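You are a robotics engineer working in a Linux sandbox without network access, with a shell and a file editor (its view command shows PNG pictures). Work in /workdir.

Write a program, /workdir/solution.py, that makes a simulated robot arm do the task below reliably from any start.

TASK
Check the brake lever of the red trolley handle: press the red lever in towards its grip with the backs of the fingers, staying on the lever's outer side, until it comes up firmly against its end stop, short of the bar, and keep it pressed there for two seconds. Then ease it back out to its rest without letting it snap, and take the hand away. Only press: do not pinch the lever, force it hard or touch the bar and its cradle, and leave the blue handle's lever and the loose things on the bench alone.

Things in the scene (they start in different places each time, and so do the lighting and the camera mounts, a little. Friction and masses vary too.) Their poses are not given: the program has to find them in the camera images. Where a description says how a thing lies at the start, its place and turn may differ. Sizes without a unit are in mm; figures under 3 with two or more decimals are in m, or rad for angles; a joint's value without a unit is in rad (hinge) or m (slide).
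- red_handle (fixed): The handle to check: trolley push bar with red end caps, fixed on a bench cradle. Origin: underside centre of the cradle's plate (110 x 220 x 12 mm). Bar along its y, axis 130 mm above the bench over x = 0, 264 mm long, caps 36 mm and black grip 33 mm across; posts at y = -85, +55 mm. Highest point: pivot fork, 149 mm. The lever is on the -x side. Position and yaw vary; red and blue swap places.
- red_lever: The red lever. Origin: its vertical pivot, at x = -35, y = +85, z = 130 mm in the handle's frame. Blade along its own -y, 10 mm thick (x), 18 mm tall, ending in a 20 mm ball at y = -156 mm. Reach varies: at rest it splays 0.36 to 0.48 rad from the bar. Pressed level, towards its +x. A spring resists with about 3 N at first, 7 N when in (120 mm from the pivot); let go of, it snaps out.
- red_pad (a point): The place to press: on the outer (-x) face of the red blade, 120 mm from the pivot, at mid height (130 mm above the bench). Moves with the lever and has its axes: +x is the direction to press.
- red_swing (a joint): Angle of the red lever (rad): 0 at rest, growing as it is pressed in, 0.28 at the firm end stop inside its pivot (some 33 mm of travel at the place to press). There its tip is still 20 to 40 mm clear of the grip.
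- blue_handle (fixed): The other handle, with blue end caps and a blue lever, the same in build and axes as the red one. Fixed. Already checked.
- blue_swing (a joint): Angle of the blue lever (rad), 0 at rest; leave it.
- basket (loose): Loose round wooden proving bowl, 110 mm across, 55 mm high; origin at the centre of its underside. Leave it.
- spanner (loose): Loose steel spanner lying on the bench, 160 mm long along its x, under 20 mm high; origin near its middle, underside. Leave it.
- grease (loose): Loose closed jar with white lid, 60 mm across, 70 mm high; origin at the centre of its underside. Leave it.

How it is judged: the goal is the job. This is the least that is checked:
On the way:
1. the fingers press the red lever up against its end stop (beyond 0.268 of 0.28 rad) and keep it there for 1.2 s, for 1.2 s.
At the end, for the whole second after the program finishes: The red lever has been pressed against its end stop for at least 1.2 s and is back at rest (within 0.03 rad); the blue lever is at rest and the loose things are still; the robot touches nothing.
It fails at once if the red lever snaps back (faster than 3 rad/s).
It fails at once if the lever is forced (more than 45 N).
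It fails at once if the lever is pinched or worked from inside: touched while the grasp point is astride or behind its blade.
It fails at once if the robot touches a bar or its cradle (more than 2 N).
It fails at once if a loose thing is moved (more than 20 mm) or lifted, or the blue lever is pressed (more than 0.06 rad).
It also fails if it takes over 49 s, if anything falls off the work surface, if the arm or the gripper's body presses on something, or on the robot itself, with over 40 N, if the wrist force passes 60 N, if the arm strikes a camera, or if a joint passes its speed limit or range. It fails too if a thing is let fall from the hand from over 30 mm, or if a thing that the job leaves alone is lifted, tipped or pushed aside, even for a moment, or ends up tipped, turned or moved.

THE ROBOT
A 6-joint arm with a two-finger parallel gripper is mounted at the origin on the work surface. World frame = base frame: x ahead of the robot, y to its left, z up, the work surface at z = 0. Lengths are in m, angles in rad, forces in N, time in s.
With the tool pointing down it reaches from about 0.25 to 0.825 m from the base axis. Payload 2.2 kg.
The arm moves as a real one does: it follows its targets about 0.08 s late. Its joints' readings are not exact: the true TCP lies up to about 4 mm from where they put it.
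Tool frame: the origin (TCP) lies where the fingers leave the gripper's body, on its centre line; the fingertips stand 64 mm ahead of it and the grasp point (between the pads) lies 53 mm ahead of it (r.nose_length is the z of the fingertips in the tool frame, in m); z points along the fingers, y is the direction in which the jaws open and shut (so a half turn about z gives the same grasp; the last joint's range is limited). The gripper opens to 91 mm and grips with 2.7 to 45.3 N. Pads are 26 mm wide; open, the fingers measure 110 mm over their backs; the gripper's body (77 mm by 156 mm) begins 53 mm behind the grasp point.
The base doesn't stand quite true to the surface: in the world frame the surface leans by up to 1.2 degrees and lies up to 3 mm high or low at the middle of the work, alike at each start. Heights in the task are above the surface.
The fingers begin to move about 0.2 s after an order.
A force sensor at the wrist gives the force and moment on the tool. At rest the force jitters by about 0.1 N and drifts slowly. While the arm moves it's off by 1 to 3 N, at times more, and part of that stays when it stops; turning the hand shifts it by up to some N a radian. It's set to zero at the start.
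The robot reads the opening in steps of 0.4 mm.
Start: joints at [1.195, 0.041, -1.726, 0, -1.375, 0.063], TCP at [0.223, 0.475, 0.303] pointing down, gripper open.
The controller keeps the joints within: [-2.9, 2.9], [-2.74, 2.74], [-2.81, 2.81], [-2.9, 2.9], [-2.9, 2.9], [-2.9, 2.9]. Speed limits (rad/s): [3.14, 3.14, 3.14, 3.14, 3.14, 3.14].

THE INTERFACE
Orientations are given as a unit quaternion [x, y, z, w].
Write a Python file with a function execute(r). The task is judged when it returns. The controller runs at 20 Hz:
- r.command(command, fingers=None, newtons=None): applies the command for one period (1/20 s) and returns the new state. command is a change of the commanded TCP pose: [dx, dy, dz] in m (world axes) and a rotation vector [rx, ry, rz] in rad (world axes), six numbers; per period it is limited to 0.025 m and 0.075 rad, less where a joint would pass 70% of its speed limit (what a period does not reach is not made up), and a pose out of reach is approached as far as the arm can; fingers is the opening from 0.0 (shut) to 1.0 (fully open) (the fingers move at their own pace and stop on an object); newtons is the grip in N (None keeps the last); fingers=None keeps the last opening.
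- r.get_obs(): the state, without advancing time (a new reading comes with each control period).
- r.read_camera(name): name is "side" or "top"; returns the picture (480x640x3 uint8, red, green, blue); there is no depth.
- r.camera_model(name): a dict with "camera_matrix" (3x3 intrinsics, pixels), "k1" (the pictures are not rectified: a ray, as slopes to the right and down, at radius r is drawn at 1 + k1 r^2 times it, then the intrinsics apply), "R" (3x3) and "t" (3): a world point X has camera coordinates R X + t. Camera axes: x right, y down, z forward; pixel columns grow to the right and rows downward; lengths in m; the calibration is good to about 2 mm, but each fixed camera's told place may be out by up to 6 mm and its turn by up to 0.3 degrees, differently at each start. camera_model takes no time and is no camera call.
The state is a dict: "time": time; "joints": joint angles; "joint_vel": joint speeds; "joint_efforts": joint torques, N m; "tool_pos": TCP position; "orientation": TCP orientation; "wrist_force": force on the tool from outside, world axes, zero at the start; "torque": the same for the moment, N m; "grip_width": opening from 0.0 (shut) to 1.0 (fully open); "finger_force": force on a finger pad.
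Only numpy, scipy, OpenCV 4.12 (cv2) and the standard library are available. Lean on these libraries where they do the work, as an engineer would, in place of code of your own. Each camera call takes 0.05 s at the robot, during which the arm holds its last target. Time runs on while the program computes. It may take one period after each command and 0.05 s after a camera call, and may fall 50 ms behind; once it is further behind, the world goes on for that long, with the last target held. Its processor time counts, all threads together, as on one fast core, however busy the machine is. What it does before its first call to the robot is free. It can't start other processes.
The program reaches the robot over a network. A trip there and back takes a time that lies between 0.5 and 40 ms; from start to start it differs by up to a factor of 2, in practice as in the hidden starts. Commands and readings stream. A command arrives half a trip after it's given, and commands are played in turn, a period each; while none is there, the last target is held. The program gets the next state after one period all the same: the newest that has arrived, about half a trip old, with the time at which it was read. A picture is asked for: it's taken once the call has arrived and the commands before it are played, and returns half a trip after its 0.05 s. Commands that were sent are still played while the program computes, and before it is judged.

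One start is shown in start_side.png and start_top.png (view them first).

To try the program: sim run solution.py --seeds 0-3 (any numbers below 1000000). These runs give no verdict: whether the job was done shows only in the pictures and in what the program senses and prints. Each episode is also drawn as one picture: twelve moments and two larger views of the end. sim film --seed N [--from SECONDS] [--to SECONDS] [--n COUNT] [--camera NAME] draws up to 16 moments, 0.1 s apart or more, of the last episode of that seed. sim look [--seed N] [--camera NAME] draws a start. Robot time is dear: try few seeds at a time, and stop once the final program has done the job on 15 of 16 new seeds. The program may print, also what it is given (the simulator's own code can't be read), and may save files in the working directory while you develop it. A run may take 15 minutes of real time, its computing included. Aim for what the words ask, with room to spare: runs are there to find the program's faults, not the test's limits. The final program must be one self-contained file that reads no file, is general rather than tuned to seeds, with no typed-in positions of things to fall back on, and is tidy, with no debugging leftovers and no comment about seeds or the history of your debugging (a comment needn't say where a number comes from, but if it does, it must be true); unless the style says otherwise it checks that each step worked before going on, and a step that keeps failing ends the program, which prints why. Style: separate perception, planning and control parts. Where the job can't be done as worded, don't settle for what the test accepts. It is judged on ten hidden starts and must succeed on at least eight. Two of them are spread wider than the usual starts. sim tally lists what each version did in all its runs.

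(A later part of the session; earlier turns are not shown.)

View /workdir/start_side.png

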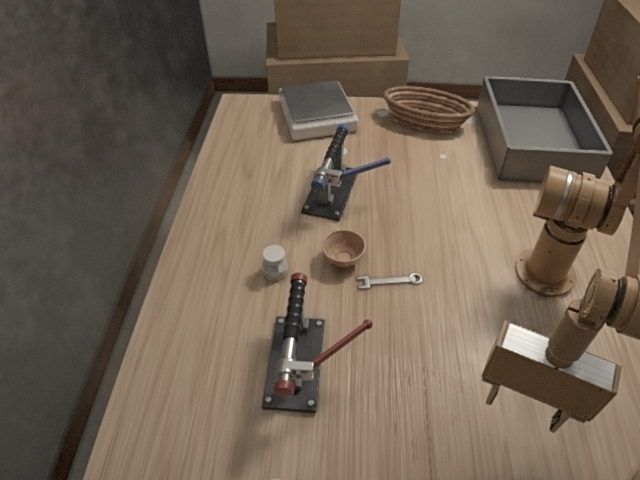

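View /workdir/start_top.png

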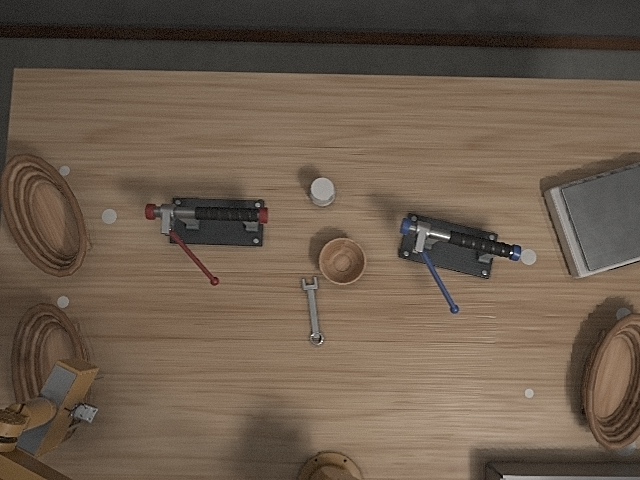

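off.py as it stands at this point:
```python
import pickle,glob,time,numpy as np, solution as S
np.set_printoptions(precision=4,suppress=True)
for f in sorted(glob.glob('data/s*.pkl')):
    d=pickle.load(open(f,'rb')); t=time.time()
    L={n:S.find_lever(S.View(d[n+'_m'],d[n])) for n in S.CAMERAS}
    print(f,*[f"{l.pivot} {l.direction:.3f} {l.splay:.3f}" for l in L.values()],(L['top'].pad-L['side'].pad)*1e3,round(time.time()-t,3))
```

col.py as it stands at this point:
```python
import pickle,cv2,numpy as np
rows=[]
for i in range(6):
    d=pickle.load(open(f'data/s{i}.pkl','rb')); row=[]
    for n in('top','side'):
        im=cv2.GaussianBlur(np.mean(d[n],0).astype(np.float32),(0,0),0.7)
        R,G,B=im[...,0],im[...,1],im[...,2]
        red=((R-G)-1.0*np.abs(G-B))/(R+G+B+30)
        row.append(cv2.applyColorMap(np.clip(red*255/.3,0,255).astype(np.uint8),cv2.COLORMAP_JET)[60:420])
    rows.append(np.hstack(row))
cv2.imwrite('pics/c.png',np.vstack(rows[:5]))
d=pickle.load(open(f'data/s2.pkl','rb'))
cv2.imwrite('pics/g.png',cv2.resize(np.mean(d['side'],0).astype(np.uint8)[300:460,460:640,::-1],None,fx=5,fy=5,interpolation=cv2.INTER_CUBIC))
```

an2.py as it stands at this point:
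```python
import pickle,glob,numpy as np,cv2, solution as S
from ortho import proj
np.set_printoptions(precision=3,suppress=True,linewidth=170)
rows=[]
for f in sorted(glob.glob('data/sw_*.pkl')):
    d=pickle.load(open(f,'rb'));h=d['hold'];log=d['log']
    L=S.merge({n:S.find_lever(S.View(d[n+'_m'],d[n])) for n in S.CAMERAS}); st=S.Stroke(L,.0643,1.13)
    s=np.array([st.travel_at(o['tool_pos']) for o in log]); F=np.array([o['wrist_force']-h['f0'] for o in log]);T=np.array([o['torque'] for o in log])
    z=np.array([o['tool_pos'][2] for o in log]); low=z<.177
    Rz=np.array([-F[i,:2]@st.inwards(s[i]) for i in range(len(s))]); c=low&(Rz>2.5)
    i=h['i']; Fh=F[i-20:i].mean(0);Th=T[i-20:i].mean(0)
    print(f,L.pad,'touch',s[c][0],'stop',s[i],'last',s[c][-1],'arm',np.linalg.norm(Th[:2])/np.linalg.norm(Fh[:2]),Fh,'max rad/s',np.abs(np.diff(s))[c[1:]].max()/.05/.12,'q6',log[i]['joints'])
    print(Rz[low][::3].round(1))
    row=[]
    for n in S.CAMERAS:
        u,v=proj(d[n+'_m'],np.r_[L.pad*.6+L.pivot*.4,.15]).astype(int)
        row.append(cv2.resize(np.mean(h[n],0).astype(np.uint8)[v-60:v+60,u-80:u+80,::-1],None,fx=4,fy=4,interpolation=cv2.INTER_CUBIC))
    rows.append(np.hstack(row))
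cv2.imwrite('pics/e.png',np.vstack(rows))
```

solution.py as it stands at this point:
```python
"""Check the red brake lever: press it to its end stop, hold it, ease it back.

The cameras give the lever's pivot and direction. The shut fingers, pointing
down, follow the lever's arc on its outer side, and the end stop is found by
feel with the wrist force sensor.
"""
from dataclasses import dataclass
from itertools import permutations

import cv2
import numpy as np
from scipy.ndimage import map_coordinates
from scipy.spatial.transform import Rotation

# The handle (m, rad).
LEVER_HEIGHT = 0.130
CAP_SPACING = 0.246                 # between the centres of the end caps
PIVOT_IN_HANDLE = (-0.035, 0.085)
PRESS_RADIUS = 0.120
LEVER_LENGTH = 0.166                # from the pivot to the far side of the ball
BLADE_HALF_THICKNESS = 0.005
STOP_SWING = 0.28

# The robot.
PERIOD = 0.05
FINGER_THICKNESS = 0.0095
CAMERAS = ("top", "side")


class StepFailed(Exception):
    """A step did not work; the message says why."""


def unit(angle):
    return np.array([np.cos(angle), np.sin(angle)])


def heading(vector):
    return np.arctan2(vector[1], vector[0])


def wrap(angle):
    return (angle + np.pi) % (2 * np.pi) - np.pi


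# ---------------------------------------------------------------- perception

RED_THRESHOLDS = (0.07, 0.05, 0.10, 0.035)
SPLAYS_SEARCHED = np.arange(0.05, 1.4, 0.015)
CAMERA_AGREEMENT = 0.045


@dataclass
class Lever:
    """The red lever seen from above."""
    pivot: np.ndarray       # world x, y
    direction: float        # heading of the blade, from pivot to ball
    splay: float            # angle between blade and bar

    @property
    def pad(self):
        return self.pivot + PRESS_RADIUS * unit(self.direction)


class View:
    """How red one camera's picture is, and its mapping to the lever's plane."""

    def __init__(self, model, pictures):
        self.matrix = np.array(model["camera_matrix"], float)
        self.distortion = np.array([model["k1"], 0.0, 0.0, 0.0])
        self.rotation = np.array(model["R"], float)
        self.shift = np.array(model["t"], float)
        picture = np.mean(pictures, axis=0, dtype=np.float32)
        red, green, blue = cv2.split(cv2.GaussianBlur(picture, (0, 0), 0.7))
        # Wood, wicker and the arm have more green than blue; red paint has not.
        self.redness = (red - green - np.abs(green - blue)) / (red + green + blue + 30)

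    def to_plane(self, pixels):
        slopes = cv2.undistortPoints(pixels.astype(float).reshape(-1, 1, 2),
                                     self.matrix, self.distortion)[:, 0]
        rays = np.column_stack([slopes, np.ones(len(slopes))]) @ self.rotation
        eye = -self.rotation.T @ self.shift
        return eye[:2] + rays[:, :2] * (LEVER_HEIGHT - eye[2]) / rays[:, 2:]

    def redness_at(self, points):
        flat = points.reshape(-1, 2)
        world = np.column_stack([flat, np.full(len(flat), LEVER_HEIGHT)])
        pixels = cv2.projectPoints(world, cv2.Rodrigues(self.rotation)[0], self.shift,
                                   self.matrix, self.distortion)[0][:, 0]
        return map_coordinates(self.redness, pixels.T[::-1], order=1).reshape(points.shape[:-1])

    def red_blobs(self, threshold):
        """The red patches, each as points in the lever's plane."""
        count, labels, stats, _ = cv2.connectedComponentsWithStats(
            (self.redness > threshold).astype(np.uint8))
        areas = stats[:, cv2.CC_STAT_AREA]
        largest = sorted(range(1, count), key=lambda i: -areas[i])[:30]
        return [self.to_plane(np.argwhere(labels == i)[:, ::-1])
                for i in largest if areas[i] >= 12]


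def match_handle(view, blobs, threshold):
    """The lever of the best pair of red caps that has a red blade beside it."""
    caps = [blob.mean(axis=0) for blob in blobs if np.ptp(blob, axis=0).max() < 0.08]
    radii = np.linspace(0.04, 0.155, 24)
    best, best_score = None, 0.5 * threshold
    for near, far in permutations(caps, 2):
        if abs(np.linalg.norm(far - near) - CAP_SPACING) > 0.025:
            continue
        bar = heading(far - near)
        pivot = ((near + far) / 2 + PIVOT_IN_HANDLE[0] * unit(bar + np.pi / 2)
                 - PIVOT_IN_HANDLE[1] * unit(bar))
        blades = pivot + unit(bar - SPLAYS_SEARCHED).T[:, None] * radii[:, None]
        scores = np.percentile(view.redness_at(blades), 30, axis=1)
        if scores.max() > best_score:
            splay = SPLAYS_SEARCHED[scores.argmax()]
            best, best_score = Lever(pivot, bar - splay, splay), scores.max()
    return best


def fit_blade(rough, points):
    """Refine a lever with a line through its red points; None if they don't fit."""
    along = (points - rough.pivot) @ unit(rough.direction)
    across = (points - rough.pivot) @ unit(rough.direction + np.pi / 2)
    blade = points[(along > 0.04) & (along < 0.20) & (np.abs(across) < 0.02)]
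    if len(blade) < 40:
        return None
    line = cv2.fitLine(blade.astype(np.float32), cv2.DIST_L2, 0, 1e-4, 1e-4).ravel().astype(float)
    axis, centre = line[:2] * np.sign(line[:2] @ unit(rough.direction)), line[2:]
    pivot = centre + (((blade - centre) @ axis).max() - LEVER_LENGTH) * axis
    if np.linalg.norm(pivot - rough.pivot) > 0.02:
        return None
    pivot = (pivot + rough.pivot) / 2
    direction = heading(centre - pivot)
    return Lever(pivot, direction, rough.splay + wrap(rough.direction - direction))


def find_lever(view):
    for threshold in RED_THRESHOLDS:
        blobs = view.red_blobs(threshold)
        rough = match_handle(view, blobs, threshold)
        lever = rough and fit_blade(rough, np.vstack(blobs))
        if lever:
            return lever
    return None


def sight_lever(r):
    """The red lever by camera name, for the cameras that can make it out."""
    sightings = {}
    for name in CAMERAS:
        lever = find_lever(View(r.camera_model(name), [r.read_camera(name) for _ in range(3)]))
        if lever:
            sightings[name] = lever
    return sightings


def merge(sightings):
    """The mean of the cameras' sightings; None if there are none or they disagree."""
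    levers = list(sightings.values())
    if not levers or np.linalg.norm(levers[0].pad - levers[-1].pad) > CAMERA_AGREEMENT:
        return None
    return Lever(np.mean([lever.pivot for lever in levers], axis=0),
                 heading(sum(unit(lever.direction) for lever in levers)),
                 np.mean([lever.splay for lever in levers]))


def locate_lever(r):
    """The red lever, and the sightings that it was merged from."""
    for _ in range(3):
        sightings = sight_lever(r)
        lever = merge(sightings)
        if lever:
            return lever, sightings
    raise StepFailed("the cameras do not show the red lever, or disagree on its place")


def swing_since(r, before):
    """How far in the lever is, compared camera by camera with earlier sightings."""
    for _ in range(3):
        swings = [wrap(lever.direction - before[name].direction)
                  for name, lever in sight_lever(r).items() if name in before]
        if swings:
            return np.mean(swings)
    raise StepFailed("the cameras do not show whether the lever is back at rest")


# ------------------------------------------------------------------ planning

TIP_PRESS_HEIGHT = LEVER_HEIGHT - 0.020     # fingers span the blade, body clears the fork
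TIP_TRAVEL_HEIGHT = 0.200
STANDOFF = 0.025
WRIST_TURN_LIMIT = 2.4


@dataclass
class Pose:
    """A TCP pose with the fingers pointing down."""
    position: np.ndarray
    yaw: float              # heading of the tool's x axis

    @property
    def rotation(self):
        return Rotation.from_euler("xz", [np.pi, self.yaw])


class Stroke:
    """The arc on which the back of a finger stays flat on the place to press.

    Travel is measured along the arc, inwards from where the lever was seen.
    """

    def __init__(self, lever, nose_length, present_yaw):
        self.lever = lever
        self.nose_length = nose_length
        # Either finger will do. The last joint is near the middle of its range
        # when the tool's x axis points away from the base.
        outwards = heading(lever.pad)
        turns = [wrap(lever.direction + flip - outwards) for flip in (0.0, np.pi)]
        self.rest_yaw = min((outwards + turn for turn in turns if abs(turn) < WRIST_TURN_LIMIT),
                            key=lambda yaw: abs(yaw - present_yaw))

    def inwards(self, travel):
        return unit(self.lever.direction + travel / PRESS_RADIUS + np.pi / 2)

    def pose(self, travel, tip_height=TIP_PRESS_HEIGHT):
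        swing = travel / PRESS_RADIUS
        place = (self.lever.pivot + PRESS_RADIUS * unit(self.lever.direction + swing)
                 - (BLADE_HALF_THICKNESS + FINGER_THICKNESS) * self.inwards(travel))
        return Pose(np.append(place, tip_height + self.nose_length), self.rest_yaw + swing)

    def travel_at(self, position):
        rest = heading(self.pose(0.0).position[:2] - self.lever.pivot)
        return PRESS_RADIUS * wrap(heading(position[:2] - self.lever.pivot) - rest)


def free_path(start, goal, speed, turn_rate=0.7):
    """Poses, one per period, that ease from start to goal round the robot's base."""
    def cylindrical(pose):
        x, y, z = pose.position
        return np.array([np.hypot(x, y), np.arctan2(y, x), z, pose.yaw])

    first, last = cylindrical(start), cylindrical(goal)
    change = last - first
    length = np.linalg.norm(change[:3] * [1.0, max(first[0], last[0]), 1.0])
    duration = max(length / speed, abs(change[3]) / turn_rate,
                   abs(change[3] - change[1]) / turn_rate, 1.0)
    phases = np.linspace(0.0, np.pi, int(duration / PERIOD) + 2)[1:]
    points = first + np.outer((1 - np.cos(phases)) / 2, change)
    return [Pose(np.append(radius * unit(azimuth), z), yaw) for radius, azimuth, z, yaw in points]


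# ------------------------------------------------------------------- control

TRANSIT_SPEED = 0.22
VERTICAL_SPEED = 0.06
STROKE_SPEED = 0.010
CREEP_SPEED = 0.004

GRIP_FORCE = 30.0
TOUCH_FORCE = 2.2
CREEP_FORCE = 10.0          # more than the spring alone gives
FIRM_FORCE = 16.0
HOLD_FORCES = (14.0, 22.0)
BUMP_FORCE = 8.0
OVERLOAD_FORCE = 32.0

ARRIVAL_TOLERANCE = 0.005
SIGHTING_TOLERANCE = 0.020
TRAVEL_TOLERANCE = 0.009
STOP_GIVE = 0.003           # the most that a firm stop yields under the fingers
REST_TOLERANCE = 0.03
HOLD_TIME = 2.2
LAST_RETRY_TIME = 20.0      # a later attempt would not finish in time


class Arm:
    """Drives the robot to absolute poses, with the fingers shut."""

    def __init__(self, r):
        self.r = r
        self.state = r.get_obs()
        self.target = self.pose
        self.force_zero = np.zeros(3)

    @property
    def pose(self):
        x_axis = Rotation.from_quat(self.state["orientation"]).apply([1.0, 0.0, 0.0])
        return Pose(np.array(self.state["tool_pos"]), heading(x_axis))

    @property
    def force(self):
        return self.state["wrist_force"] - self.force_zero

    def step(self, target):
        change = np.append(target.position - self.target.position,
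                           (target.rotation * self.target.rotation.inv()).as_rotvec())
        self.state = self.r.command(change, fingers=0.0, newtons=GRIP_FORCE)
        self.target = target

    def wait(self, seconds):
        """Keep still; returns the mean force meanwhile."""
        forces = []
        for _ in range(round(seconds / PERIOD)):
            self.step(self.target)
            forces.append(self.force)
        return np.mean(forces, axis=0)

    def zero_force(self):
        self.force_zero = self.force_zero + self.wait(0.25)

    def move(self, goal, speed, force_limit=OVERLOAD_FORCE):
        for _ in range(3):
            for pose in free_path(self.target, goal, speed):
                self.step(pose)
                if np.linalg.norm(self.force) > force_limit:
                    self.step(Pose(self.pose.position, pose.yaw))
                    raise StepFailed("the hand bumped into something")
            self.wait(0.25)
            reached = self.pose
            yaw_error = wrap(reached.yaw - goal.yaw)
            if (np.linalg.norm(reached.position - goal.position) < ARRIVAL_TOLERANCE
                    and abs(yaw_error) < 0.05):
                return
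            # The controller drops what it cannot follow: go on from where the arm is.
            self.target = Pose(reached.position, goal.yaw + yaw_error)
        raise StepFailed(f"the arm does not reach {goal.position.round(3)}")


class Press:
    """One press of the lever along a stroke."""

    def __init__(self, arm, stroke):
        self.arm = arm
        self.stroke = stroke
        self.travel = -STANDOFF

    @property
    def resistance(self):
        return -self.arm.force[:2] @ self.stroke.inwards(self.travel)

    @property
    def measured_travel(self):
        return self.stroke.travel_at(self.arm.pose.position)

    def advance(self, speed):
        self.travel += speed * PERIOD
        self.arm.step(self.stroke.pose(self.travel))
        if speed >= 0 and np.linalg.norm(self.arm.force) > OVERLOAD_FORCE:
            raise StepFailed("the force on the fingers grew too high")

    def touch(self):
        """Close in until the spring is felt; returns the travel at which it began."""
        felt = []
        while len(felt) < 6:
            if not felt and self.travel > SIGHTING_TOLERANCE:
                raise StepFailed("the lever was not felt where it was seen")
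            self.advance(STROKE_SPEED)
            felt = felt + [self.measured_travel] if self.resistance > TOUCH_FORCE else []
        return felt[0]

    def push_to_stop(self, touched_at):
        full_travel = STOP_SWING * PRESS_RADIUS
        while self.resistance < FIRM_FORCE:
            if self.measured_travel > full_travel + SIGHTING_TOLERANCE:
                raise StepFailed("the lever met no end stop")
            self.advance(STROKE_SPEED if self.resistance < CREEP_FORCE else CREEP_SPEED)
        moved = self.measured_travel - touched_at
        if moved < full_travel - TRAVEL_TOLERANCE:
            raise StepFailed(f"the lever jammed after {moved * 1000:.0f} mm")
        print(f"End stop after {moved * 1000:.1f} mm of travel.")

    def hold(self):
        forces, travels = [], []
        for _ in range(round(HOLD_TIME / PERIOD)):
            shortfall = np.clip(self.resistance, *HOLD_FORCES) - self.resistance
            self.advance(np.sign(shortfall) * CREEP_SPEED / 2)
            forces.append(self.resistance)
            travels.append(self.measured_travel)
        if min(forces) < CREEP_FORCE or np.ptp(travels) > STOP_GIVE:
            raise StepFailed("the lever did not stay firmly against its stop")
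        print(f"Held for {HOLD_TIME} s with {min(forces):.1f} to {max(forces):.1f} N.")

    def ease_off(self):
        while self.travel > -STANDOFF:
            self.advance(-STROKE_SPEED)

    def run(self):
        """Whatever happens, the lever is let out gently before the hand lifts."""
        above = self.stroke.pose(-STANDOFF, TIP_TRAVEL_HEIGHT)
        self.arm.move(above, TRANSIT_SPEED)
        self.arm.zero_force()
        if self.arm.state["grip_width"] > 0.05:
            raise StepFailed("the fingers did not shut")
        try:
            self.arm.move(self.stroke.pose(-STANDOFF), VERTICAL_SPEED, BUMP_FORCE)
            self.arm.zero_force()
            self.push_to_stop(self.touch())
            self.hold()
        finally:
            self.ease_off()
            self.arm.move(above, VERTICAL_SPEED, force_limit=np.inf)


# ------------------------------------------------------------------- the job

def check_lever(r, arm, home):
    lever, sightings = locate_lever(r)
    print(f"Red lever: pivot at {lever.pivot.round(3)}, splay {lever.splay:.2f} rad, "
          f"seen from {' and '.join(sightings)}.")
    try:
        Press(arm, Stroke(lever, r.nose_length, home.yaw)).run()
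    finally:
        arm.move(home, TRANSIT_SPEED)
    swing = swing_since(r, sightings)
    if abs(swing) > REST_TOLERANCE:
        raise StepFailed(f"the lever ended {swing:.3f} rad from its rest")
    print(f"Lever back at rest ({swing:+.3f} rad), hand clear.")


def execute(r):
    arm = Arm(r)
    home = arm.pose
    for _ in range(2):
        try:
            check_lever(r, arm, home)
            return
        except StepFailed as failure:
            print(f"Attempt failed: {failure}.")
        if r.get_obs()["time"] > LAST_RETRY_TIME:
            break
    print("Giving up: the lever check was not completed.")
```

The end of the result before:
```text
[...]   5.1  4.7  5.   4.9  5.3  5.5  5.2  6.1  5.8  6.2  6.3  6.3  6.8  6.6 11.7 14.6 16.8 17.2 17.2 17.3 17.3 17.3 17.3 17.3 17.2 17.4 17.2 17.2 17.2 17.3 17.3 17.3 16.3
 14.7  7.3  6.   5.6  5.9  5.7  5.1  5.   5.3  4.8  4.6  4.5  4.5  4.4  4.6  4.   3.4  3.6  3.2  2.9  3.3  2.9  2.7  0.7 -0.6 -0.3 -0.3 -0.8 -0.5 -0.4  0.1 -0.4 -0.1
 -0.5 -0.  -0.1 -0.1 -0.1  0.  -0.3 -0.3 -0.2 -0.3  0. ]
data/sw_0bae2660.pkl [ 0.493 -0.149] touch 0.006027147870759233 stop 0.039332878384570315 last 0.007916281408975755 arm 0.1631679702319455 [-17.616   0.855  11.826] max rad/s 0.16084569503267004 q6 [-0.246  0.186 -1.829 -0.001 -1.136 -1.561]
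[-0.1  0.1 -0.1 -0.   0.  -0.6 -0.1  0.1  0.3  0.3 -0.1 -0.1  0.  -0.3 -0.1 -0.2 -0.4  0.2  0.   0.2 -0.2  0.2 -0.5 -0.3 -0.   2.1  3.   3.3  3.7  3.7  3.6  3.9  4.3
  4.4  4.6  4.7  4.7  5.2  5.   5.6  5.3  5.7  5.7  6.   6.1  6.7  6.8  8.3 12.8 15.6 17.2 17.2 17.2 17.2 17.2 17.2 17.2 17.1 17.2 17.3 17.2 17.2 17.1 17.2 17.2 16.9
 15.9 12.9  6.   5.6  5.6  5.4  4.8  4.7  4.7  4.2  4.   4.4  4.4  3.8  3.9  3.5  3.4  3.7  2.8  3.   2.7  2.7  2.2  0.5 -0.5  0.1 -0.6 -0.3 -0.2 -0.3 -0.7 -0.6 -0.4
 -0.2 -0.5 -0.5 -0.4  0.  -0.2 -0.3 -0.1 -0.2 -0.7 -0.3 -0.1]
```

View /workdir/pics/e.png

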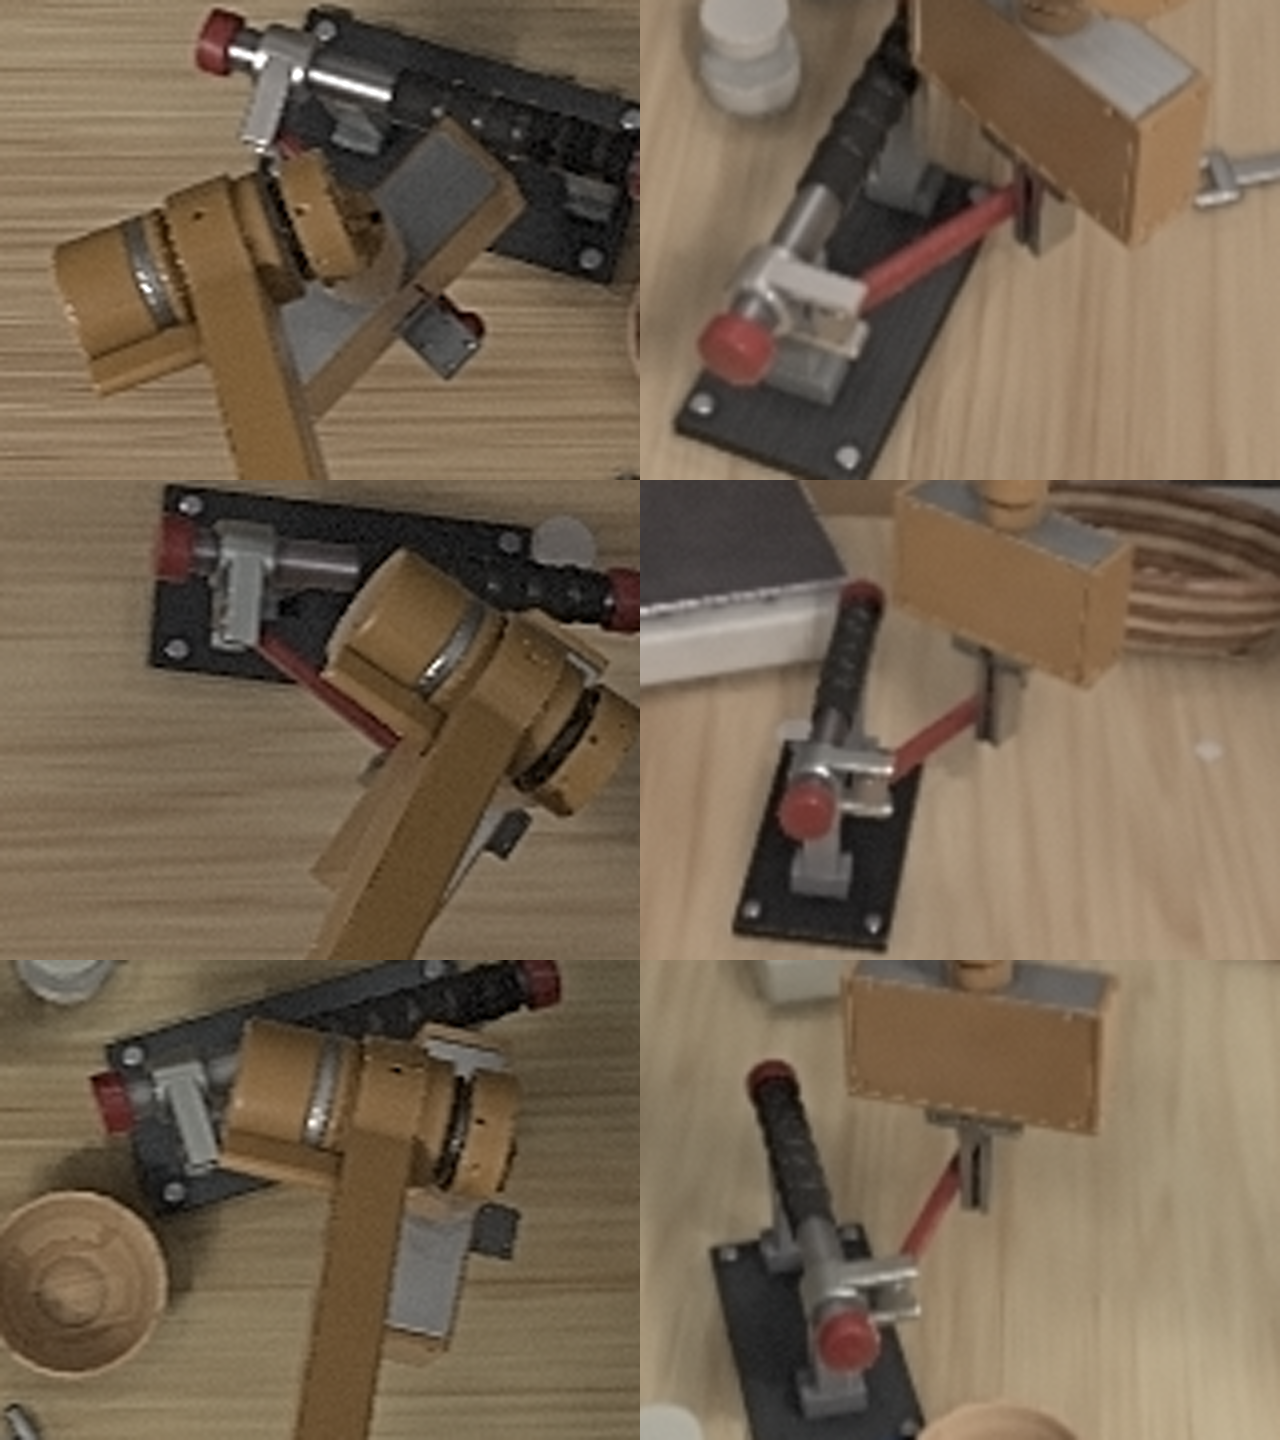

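```bash
cd /workdir; python3 - <<'E'
s=open('solution.py').read()
s=s.replace("""        if moved < full_travel - TRAVEL_TOLERANCE:
""","""        # Sensor drift can make the touch seem late, so sight must agree that it is short.
        if max(moved, self.measured_travel) < full_travel - TRAVEL_TOLERANCE:
""")
open('solution.py','w').write(s)
E
mkdir -p looks; for s in $(seq 20 39); do for c in top side; do sim look --seed $s --camera $c >/dev/null; mv pics/look_$s.png looks/${s}_$c.png 2>/dev/null || mv $(ls -t pics/look_* | head -1) looks/${s}_$c.png; done; done
cat > st.py <<'E'
import pickle,glob,numpy as np,cv2, solution as S
np.set_printoptions(precision=3,suppress=True,linewidth=170)
d=pickle.load(open('data/s2.pkl','rb'))
for s in range(20,40):
    L=[S.find_lever(S.View(d[n+'_m'],[cv2.imread(f'looks/{s}_{n}.png')[...,::-1]])) for n in S.CAMERAS]
    print(s,*[l and f"{l.pad} {l.direction:.2f} {l.splay:.2f}" for l in L])
for name,g in dict(dark=[.45]*3,bright=[1.5]*3,warm=[1.15,1,.85],cold=[.87,1,1.15],pink=[1.08,.94,1.05],green=[.93,1.08,.95]).items():
    e=[]
    for i in range(6):
        d=pickle.load(open(f'data/s{i}.pkl','rb'))
        for n in S.CAMERAS:
            a=S.find_lever(S.View(d[n+'_m'],d[n]));b=S.find_lever(S.View(d[n+'_m'],[np.clip(p*g+np.random.randn(480,640,3)*3,0,255) for p in d[n]]))
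            e.append(np.linalg.norm(a.pad-b.pad)*1e3 if b else np.nan)
    print(name,np.round(e,1))
for f in sorted(glob.glob('data/sw_*.pkl')):
    d=pickle.load(open(f,'rb')); print(np.array([o['wrist_force'][2]-d['hold']['f0'][2] for o in d['log'] if o['tool_pos'][2]<.19])[::5].round(1))
E
python3 st.py
```

```text
20 [ 0.496 -0.293] -2.42 0.88 None
21 [0.414 0.288] -2.57 0.78 [0.436 0.283] -2.60 0.80
22 [ 0.565 -0.091] -2.32 0.87 [ 0.576 -0.084] -2.33 0.89
23 [0.518 0.305] -2.69 0.89 [0.519 0.284] -2.69 0.94
24 [ 0.54  -0.304] -2.38 0.81 None
25 [0.48  0.079] -2.47 0.87 [0.456 0.066] -2.49 0.87
26 [0.535 0.249] -2.23 0.79 [0.525 0.264] -2.23 0.80
27 [ 0.576 -0.238] -2.49 0.81 None
28 [0.428 0.333] -2.64 0.80 [0.468 0.349] -2.70 0.82
29 [0.358 0.234] -2.46 0.79 [0.365 0.249] -2.50 0.82
30 [0.355 0.304] -2.27 0.80 [0.362 0.291] -2.29 0.82
31 [ 0.421 -0.251] -2.42 0.83 [ 0.45  -0.255] -2.44 0.85
32 [ 0.508 -0.212] -2.49 0.86 [ 0.516 -0.213] -2.53 0.88
33 [ 0.514 -0.157] -2.64 0.92 None
34 [0.395 0.19 ] -2.29 0.81 [0.41  0.178] -2.24 0.81
35 [ 0.363 -0.254] -2.07 0.80 [ 0.371 -0.22 ] -2.10 0.81
36 [0.422 0.2  ] -2.45 0.83 [0.437 0.179] -2.45 0.85
37 [ 0.402 -0.367] -2.30 0.89 [ 0.443 -0.338] -2.33 0.91
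38 [0.407 0.172] -2.31 0.82 [0.403 0.158] -2.26 0.82
39 [ 0.484 -0.1  ] -2.55 0.89 None
dark [0.5 0.2 0.1 0.5 0.5 0.3 0.8 0.1 0.3 0.8 0.2 0.7]
bright [0.  0.1 0.1 0.2 0.1 0.1 0.  0.2 0.1 0.1 0.  0.2]
warm [0.6 0.3 0.8 0.8 0.5 0.1 0.1 0.9 0.7 0.8 0.2 1.2]
cold [2.9 1.2 0.2 0.8 0.3 1.  0.6 0.6 0.4 1.2 0.3 1.7]
pink [10.3  0.8  2.1  6.3  6.1  1.2  4.   3.8  3.8  1.   3.2  2.5]
green [3.2 3.5 0.3 3.4 1.2 1.  0.9 3.7 0.5 3.8 1.4 4.6]
[-0.2 -0.  -0.   0.1 -0.  -0.3 -0.1  0.2  0.2  0.1  0.2  0.2  0.5  0.8  0.2  0.6  0.7  0.4 -0.1 -0.7  0.2  0.4  0.6  0.8  3.7  3.8  4.7  5.6  6.   8.6  9.5  9.9  9.9
  9.8  9.8 10.   9.8  9.9  9.8  9.9  8.4  6.   5.3  2.   2.5  2.5  2.3  2.   2.   1.7  1.7  1.5  0.8 -0.3 -0.2  0.3 -0.   0.2  0.1 -0.   0.4  0.2  0.6  0.4 -0.1  0.1
 -0.4]
[-0.   0.1 -0.1  0.1  0.1 -0.5  0.3  0.2 -0.   0.5  0.3  0.7  0.2  0.1  0.3  0.   2.4  2.6  2.8  2.6  2.8  3.3  3.1  3.4  3.5  4.1  3.9  3.8  4.5  6.6 10.8 12.2 12.1
 12.1 12.2 12.3 12.2 12.3 12.3 12.1 12.   2.6 -1.2 -1.9 -2.  -1.6 -2.1 -2.5 -2.7 -2.6 -0.5 -0.9 -0.4  0.3  0.4  0.   0.3  0.9  0.3  0.3  0.3  0.   0.6  0.2  0.   0.1
  0.2 -0.3]
[-0.  -0.1 -0.  -0.1  0.   0.  -0.  -0.2  0.2  0.6  0.2 -0.1 -0.  -0.1 -0.6  0.1  1.2  2.4  2.   2.6  2.8  2.6  3.   3.3  3.3  3.5  3.7  4.2  5.1  4.9  9.9 11.8 12.
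 12.  11.8 11.9 11.8 11.8 11.8 11.8 11.4  6.  -0.1 -0.7 -1.  -1.2 -1.8 -1.8 -1.1 -0.2 -0.9 -0.5 -0.5 -0.4 -0.2 -0.2 -0.2 -0.1 -0.5 -0.  -0.1  0.1  0.   0.1  0.3 -0.1
  0.   0.1 -0.4]
```

```bash
cd /workdir; python3 - <<'E'
s=open('solution.py').read()
s=s.replace("""        if abs(np.linalg.norm(far - near) - CAP_SPACING) > 0.025:
""","""        # The grip can hide part of a cap, so the pivot is placed from the cap next to it.
        if abs(np.linalg.norm(far - near) - CAP_SPACING) > 0.045:
""")
s=s.replace("""        pivot = ((near + far) / 2 + PIVOT_IN_HANDLE[0] * unit(bar + np.pi / 2)
                 - PIVOT_IN_HANDLE[1] * unit(bar))
""","""        pivot = (near + PIVOT_IN_HANDLE[0] * unit(bar + np.pi / 2)
                 + (CAP_SPACING / 2 - PIVOT_IN_HANDLE[1]) * unit(bar))
""")
open('solution.py','w').write(s)
E
python3 st.py | head -26; python3 off.py | head -6
```

```text
20 [ 0.496 -0.293] -2.42 0.87 [ 0.529 -0.352] -2.36 0.85
21 [0.415 0.288] -2.56 0.77 [0.437 0.283] -2.59 0.79
22 [ 0.566 -0.09 ] -2.31 0.86 [ 0.579 -0.082] -2.30 0.85
23 [0.518 0.305] -2.69 0.89 [0.521 0.284] -2.66 0.91
24 [ 0.541 -0.304] -2.38 0.80 [ 0.574 -0.321] -2.31 0.78
25 [0.48  0.079] -2.47 0.87 [0.459 0.068] -2.46 0.84
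26 [0.535 0.249] -2.23 0.78 [0.526 0.264] -2.22 0.79
27 [ 0.576 -0.238] -2.49 0.81 [ 0.575 -0.267] -2.47 0.80
28 [0.428 0.333] -2.64 0.80 [0.469 0.35 ] -2.68 0.80
29 [0.359 0.234] -2.46 0.78 [0.368 0.25 ] -2.47 0.79
30 [0.355 0.304] -2.26 0.80 [0.364 0.292] -2.27 0.79
31 [ 0.421 -0.251] -2.42 0.83 [ 0.452 -0.254] -2.41 0.83
32 [ 0.509 -0.212] -2.48 0.84 [ 0.519 -0.211] -2.49 0.85
33 [ 0.516 -0.156] -2.62 0.90 [ 0.53  -0.184] -2.61 0.92
34 [0.395 0.189] -2.29 0.81 [0.412 0.18 ] -2.20 0.78
35 [ 0.364 -0.253] -2.05 0.78 [ 0.373 -0.218] -2.08 0.79
36 [0.423 0.2  ] -2.44 0.82 [0.439 0.18 ] -2.42 0.83
37 [ 0.403 -0.366] -2.29 0.87 [ 0.446 -0.336] -2.29 0.87
38 [0.408 0.173] -2.31 0.82 [0.406 0.16 ] -2.23 0.79
39 [ 0.484 -0.1  ] -2.55 0.89 [ 0.499 -0.127] -2.53 0.87
dark [0.3 0.4 0.1 1.7 0.3 0.5 0.1 0.  0.2 0.2 0.7 0.4]
bright [0.  0.2 0.2 0.9 0.1 0.4 0.2 0.1 0.5 0.1 0.2 0.2]
warm [0.6 0.2 0.5 0.9 0.5 0.4 0.3 1.3 0.8 0.6 0.2 1. ]
cold [3.5 1.  0.7 1.  0.1 0.9 1.1 0.1 0.1 1.2 1.1 2.2]
pink [   6.4    1.1    1.2    8.1    6.6    0.8    4.4 1189.2    3.1    1.1    3.     2.6]
green [3.7 4.  0.6 4.  1.2 0.6 1.3 2.9 0.6 3.4 1.9 3.5]
data/s0.pkl [0.6138 0.2369] -2.659 0.792 [0.6052 0.2335] -2.667 0.812 [9.061  2.5902] 0.019
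data/s1.pkl [ 0.559 -0.044] -2.170 0.867 [ 0.5615 -0.0545] -2.162 0.861 [-3.2994 11.0421] 0.016
data/s2.pkl [0.5983 0.3725] -2.658 0.842 [0.5982 0.371 ] -2.672 0.858 [0.8982 0.0282] 0.014
data/s3.pkl [ 0.5887 -0.0795] -2.383 0.857 [ 0.5874 -0.081 ] -2.381 0.854 [1.0543 1.6694] 0.015
data/s4.pkl [0.565  0.4003] -2.667 0.835 [0.5665 0.3967] -2.679 0.860 [-0.9339  2.395 ] 0.014
data/s5.pkl [ 0.4753 -0.2417] -2.566 0.863 [ 0.4794 -0.2397] -2.563 0.854 [-4.3012 -1.7661] 0.015
```

```bash
cd /workdir; python3 - <<'E'
s=open('solution.py').read()
s=s.replace("""        scores = np.percentile(view.redness_at(blades), 30, axis=1)
""","""        aside = 0.025 * unit(bar - SPLAYS_SEARCHED + np.pi / 2).T[:, None]
        flanks = np.maximum(view.redness_at(blades + aside), view.redness_at(blades - aside))
        scores = np.percentile(view.redness_at(blades) - flanks.clip(min=0), 30, axis=1)
""")
s=s.replace("best, best_score = None, 0.5 * threshold","best, best_score = None, MIN_BLADE_CONTRAST")
s=s.replace("match_handle(view, blobs, threshold)","match_handle(view, blobs)")
s=s.replace("RED_THRESHOLDS = (0.07, 0.05, 0.10, 0.035)","RED_THRESHOLDS = (0.07, 0.05, 0.10, 0.035, 0.14)\nMIN_BLADE_CONTRAST = 0.025")
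s=s.replace("that has a red blade beside it","that has a thin red blade beside it")
open('solution.py','w').write(s)
E
python3 st.py | head -26
```

```text
20 [ 0.496 -0.293] -2.42 0.87 [ 0.529 -0.352] -2.36 0.85
21 [0.415 0.288] -2.56 0.77 [0.437 0.283] -2.59 0.79
22 [ 0.566 -0.09 ] -2.31 0.86 [ 0.579 -0.082] -2.30 0.85
23 [0.518 0.305] -2.69 0.89 [0.521 0.284] -2.66 0.91
24 [ 0.541 -0.304] -2.38 0.80 [ 0.574 -0.321] -2.31 0.78
25 [0.48  0.079] -2.47 0.87 [0.459 0.068] -2.46 0.84
26 [0.535 0.249] -2.23 0.78 [0.526 0.264] -2.22 0.79
27 [ 0.576 -0.238] -2.49 0.81 [ 0.575 -0.267] -2.47 0.80
28 [0.428 0.333] -2.64 0.80 [0.469 0.35 ] -2.68 0.80
29 [0.359 0.234] -2.46 0.78 [0.368 0.25 ] -2.47 0.79
30 [0.355 0.304] -2.26 0.80 [0.364 0.292] -2.27 0.79
31 [ 0.421 -0.251] -2.42 0.83 [ 0.452 -0.254] -2.41 0.83
32 [ 0.509 -0.212] -2.48 0.84 [ 0.519 -0.211] -2.49 0.85
33 [ 0.516 -0.156] -2.62 0.90 [ 0.53  -0.184] -2.61 0.92
34 [0.395 0.189] -2.29 0.81 [0.412 0.18 ] -2.20 0.78
35 [ 0.364 -0.253] -2.05 0.78 [ 0.373 -0.218] -2.08 0.79
36 [0.423 0.2  ] -2.44 0.82 [0.439 0.18 ] -2.42 0.83
37 [ 0.403 -0.366] -2.29 0.87 [ 0.446 -0.336] -2.29 0.87
38 [0.408 0.173] -2.31 0.82 [0.406 0.16 ] -2.23 0.79
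39 [ 0.484 -0.1  ] -2.55 0.89 [ 0.499 -0.127] -2.53 0.87
dark [0.1 0.6 0.3 0.6 0.  0.5 0.3 0.2 0.5 0.7 0.3 0.4]
bright [0.  0.1 0.  0.1 0.2 0.1 0.2 0.  0.1 0.1 0.  0.2]
warm [0.3 0.3 0.7 1.  0.6 0.3 0.2 1.1 0.7 0.7 0.2 0.1]
cold [3.5 1.1 0.3 0.8 0.2 0.6 1.  0.2 0.1 1.4 1.1 2.1]
pink [4.7 1.2 2.5 5.7 6.  1.2 1.9 2.5 3.6 1.  2.4 2.9]
green [4.  2.7 0.5 6.  1.2 0.9 1.4 5.2 1.1 3.4 1.5 5. ]
```

```bash
cd /workdir; sim run solution.py --seeds 100-107
```

```text
seed 100: ran (25.29 s)
  peaks (forces smoothed over 0.04 s; joint_speed as a share of its limit): {'wrist_N': 17.82, 'joint_speed': 0.19}
  printed:
    Red lever: pivot at [0.62  0.309], splay 0.83 rad, seen from top and side.
    End stop after 36.0 mm of travel.
    Held for 2.2 s with 16.6 to 16.8 N.
    Lever back at rest (-0.000 rad), hand clear.
seed 101: ran (29.64 s)
  peaks (forces smoothed over 0.04 s; joint_speed as a share of its limit): {'wrist_N': 22.41, 'joint_speed': 0.21}
  printed:
    Red lever: pivot at [ 0.48  -0.194], splay 0.85 rad, seen from top and side.
    End stop after 34.2 mm of travel.
    Held for 2.2 s with 17.0 to 17.6 N.
    Lever back at rest (+0.000 rad), hand clear.
seed 102: ran (24.54 s)
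  peaks (forces smoothed over 0.04 s; joint_speed as a share of its limit): {'wrist_N': 19.8, 'joint_speed': 0.19}
  printed:
    Red lever: pivot at [0.484 0.248], splay 0.81 rad, seen from top and side.
    End stop after 35.0 mm of travel.
    Held for 2.2 s with 16.8 to 17.3 N.
    Lever back at rest (-0.000 rad), hand clear.
seed 103: ran (29.11 s)
  peaks (forces smoothed over 0.04 s; joint_speed as a share of its limit): {'wrist_N': 21.78, 'joint_speed': 0.21}
  printed:
    Red lever: pivot at [ 0.577 -0.036], splay 0.85 rad, seen from top and side.
    End stop after 32.9 mm of travel.
    Held for 2.2 s with 17.6 to 18.0 N.
    Lever back at rest (+0.001 rad), hand clear.
seed 104: ran (26.56 s)
  peaks (forces smoothed over 0.04 s; joint_speed as a share of its limit): {'wrist_N': 19.14, 'joint_speed': 0.19}
  printed:
    Red lever: pivot at [0.645 0.257], splay 0.81 rad, seen from top and side.
    End stop after 35.9 mm of travel.
    Held for 2.2 s with 16.5 to 17.1 N.
    Lever back at rest (-0.000 rad), hand clear.
seed 105: ran (25.59 s)
  peaks (forces smoothed over 0.04 s; joint_speed as a share of its limit): {'wrist_N': 17.7, 'joint_speed': 0.2}
  printed:
    Red lever: pivot at [0.618 0.259], splay 0.88 rad, seen from top and side.
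    End stop after 33.3 mm of travel.
    Held for 2.2 s with 16.7 to 17.5 N.
    Lever back at rest (+0.000 rad), hand clear.
seed 106: ran (28.33 s)
  peaks (forces smoothed over 0.04 s; joint_speed as a share of its limit): {'wrist_N': 21.08, 'joint_speed': 0.21}
  printed:
    Red lever: pivot at [ 0.616 -0.106], splay 0.79 rad, seen from top and side.
    End stop after 34.8 mm of travel.
    Held for 2.2 s with 16.9 to 17.5 N.
    Lever back at rest (+0.000 rad), hand clear.
seed 107: ran (24.79 s)
  peaks (forces smoothed over 0.04 s; joint_speed as a share of its limit): {'wrist_N': 19.72, 'joint_speed': 0.18}
  printed:
    Red lever: pivot at [0.589 0.399], splay 0.89 rad, seen from top and side.
    End stop after 34.9 mm of travel.
    Held for 2.2 s with 16.9 to 17.5 N.
    Lever back at rest (-0.001 rad), hand clear.
seed 100 drawn, picture: /workdir/pics/film_18_100.png
seed 101 drawn, picture: /workdir/pics/film_18_101.png
seed 102 drawn, picture: /workdir/pics/film_18_102.png
seed 103 drawn, picture: /workdir/pics/film_18_103.png
seed 104 drawn, picture: /workdir/pics/film_18_104.png
seed 105 drawn, picture: /workdir/pics/film_18_105.png
seed 106 drawn, picture: /workdir/pics/film_18_106.png
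seed 107 drawn, picture: /workdir/pics/film_18_107.png
8 run
```

```bash
cd /workdir; sim run solution.py --seeds 108-115 | grep -v drawn; python3 -c "
import cv2,glob,numpy as np
a=[cv2.resize(cv2.imread(glob.glob(f'pics/film_*_{s}.png')[0])[675:,:600],(450,340)) for s in range(100,116)]
cv2.imwrite('pics/m.png',np.vstack([np.hstack(a[i:i+4]) for i in range(0,16,4)]))"; sim tally
```

View /workdir/pics/film_18_103.png

View /workdir/pics/m.png

```text
seed 108: ran (24.79 s)
  peaks (forces smoothed over 0.04 s; joint_speed as a share of its limit): {'wrist_N': 20.25, 'joint_speed': 0.2}
  printed:
    Red lever: pivot at [0.538 0.266], splay 0.85 rad, seen from top and side.
    End stop after 34.6 mm of travel.
    Held for 2.2 s with 16.5 to 17.0 N.
    Lever back at rest (+0.001 rad), hand clear.
seed 109: ran (30.93 s)
  peaks (forces smoothed over 0.04 s; joint_speed as a share of its limit): {'wrist_N': 21.11, 'joint_speed': 0.21}
  printed:
    Red lever: pivot at [ 0.532 -0.256], splay 0.83 rad, seen from top and side.
    End stop after 34.7 mm of travel.
    Held for 2.2 s with 17.5 to 18.0 N.
    Lever back at rest (-0.001 rad), hand clear.
seed 110: ran (29.1 s)
  peaks (forces smoothed over 0.04 s; joint_speed as a share of its limit): {'wrist_N': 24.76, 'joint_speed': 0.2}
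  printed:
    Red lever: pivot at [ 0.464 -0.153], splay 0.90 rad, seen from top and side.
    End stop after 37.1 mm of travel.
    Held for 2.2 s with 19.4 to 19.6 N.
    Lever back at rest (-0.000 rad), hand clear.
seed 111: ran (23.49 s)
  peaks (forces smoothed over 0.04 s; joint_speed as a share of its limit): {'wrist_N': 19.54, 'joint_speed': 0.19}
  printed:
    Red lever: pivot at [0.458 0.328], splay 0.86 rad, seen from top and side.
    End stop after 36.2 mm of travel.
    Held for 2.2 s with 17.1 to 17.4 N.
    Lever back at rest (-0.000 rad), hand clear.
seed 112: ran (25.56 s)
  peaks (forces smoothed over 0.04 s; joint_speed as a share of its limit): {'wrist_N': 18.11, 'joint_speed': 0.19}
  printed:
    Red lever: pivot at [0.613 0.261], splay 0.79 rad, seen from top and side.
    End stop after 34.9 mm of travel.
    Held for 2.2 s with 16.2 to 16.9 N.
    Lever back at rest (-0.001 rad), hand clear.
seed 113: ran (25.03 s)
  peaks (forces smoothed over 0.04 s; joint_speed as a share of its limit): {'wrist_N': 22.92, 'joint_speed': 0.2}
  printed:
    Red lever: pivot at [0.527 0.163], splay 0.87 rad, seen from top and side.
    End stop after 33.2 mm of travel.
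    Held for 2.2 s with 18.9 to 19.6 N.
    Lever back at rest (-0.003 rad), hand clear.
seed 114: ran (30.02 s)
  peaks (forces smoothed over 0.04 s; joint_speed as a share of its limit): {'wrist_N': 20.74, 'joint_speed': 0.21}
  printed:
    Red lever: pivot at [ 0.538 -0.216], splay 0.84 rad, seen from top and side.
    End stop after 35.7 mm of travel.
    Held for 2.2 s with 16.9 to 17.4 N.
    Lever back at rest (-0.000 rad), hand clear.
seed 115: ran (29.37 s)
  peaks (forces smoothed over 0.04 s; joint_speed as a share of its limit): {'wrist_N': 25.47, 'joint_speed': 0.2}
  printed:
    Red lever: pivot at [ 0.448 -0.169], splay 0.86 rad, seen from top and side.
    End stop after 33.8 mm of travel.
    Held for 2.2 s with 18.6 to 18.9 N.
    Lever back at rest (+0.000 rad), hand clear.
8 run
version 1, cap.py: 6 runs, on seeds 0-5; peak wrist force 0 N, highest fall 0 mm, largest shift of a thing to be left alone 0 mm
version 2, exp.py: 1 runs, on seeds 2; peak wrist force 14 N, highest fall 0 mm, largest shift of a thing to be left alone 0 mm
version 3, dev.py: 3 runs, on seeds 0-1,5; peak wrist force 22 N, highest fall 0 mm, largest shift of a thing to be left alone 0 mm
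version 4, solution.py as it stands: 16 runs, on seeds 100-115; peak wrist force 26 N, highest fall 0 mm, largest shift of a thing to be left alone 0 mm
```

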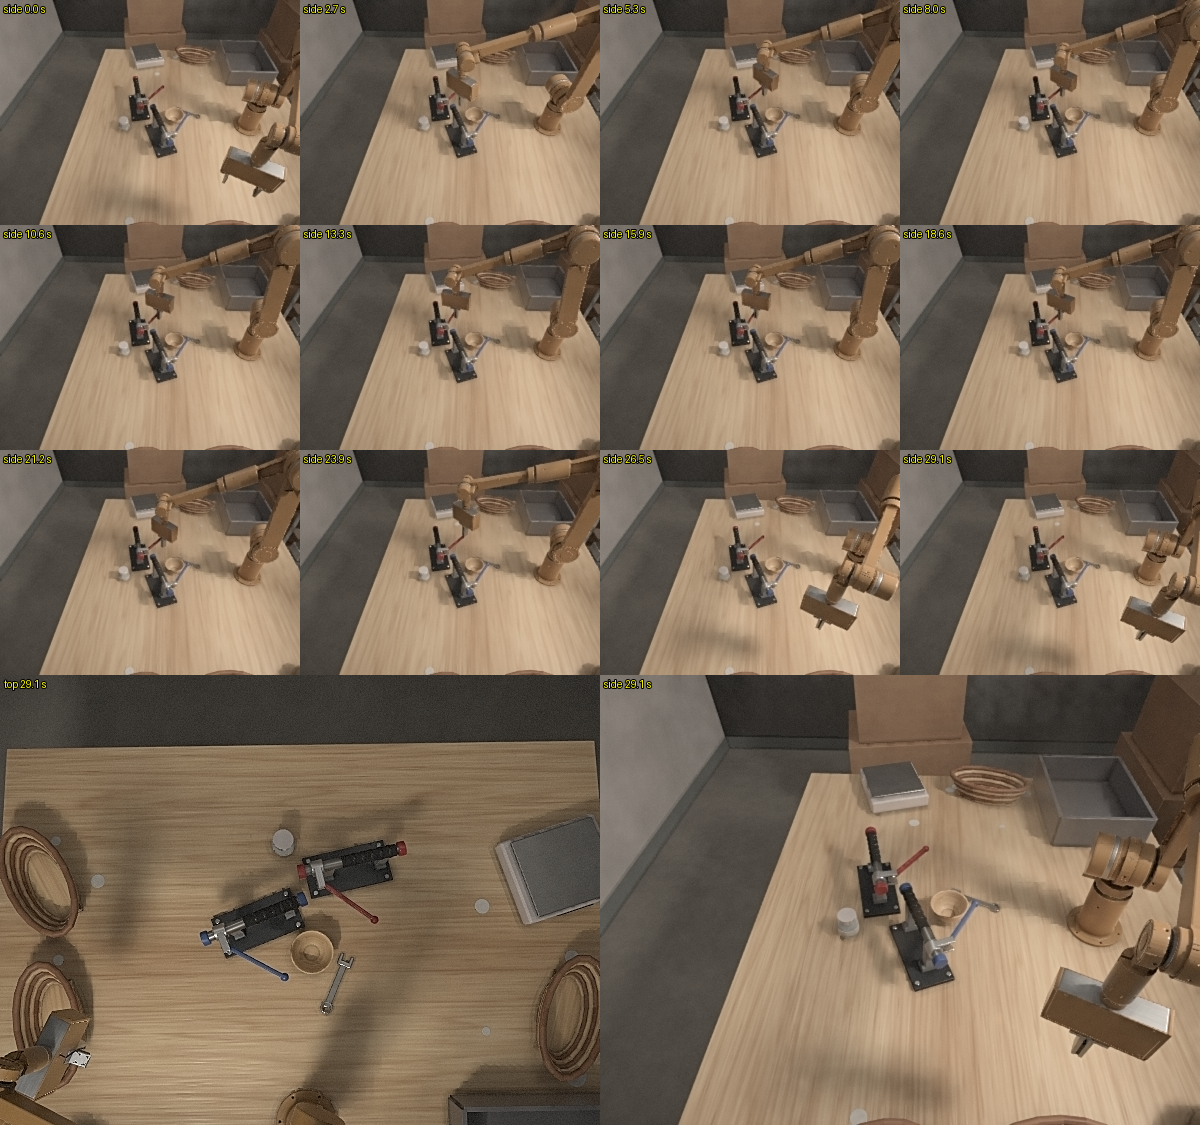

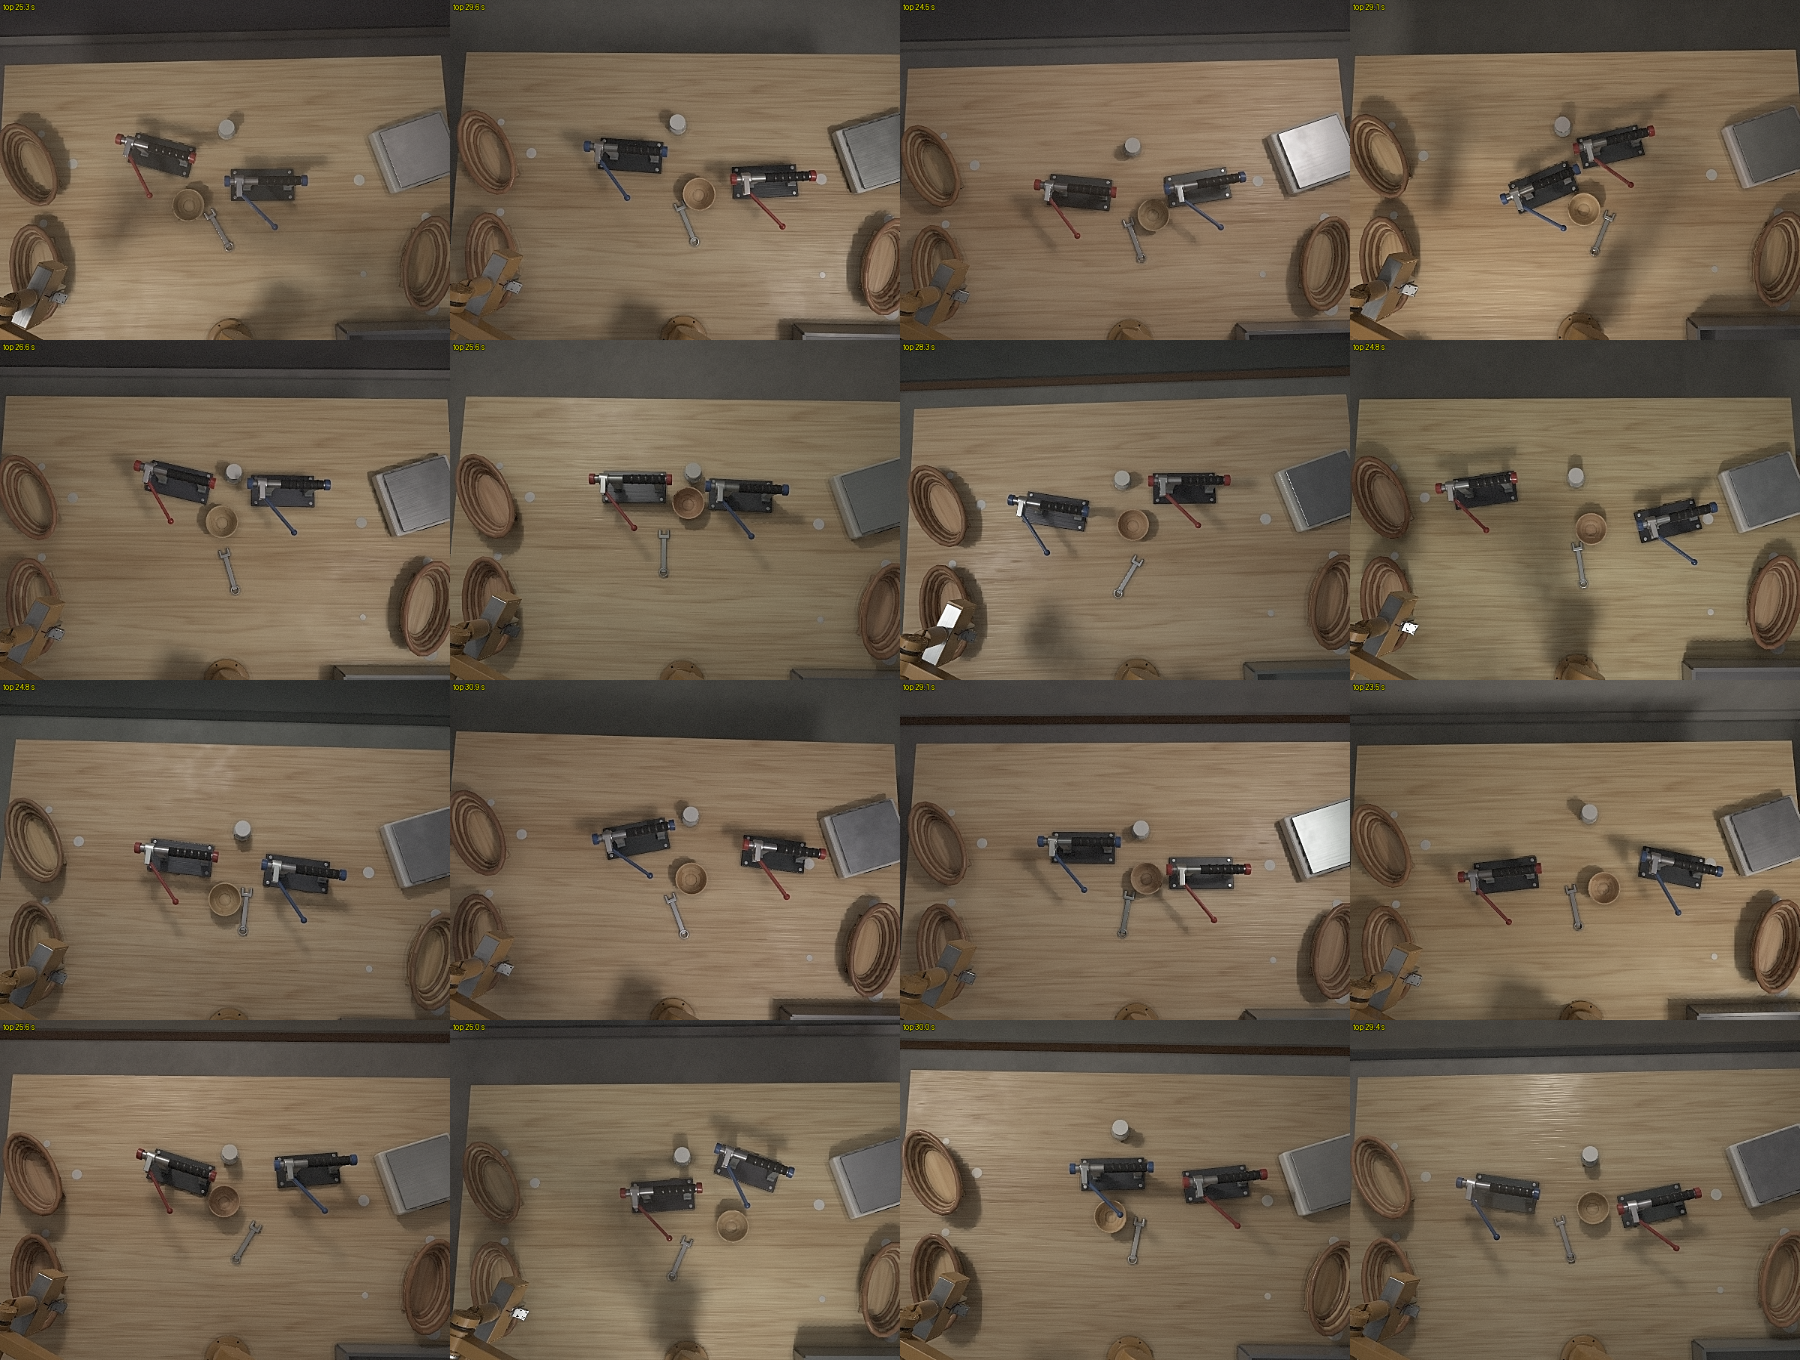

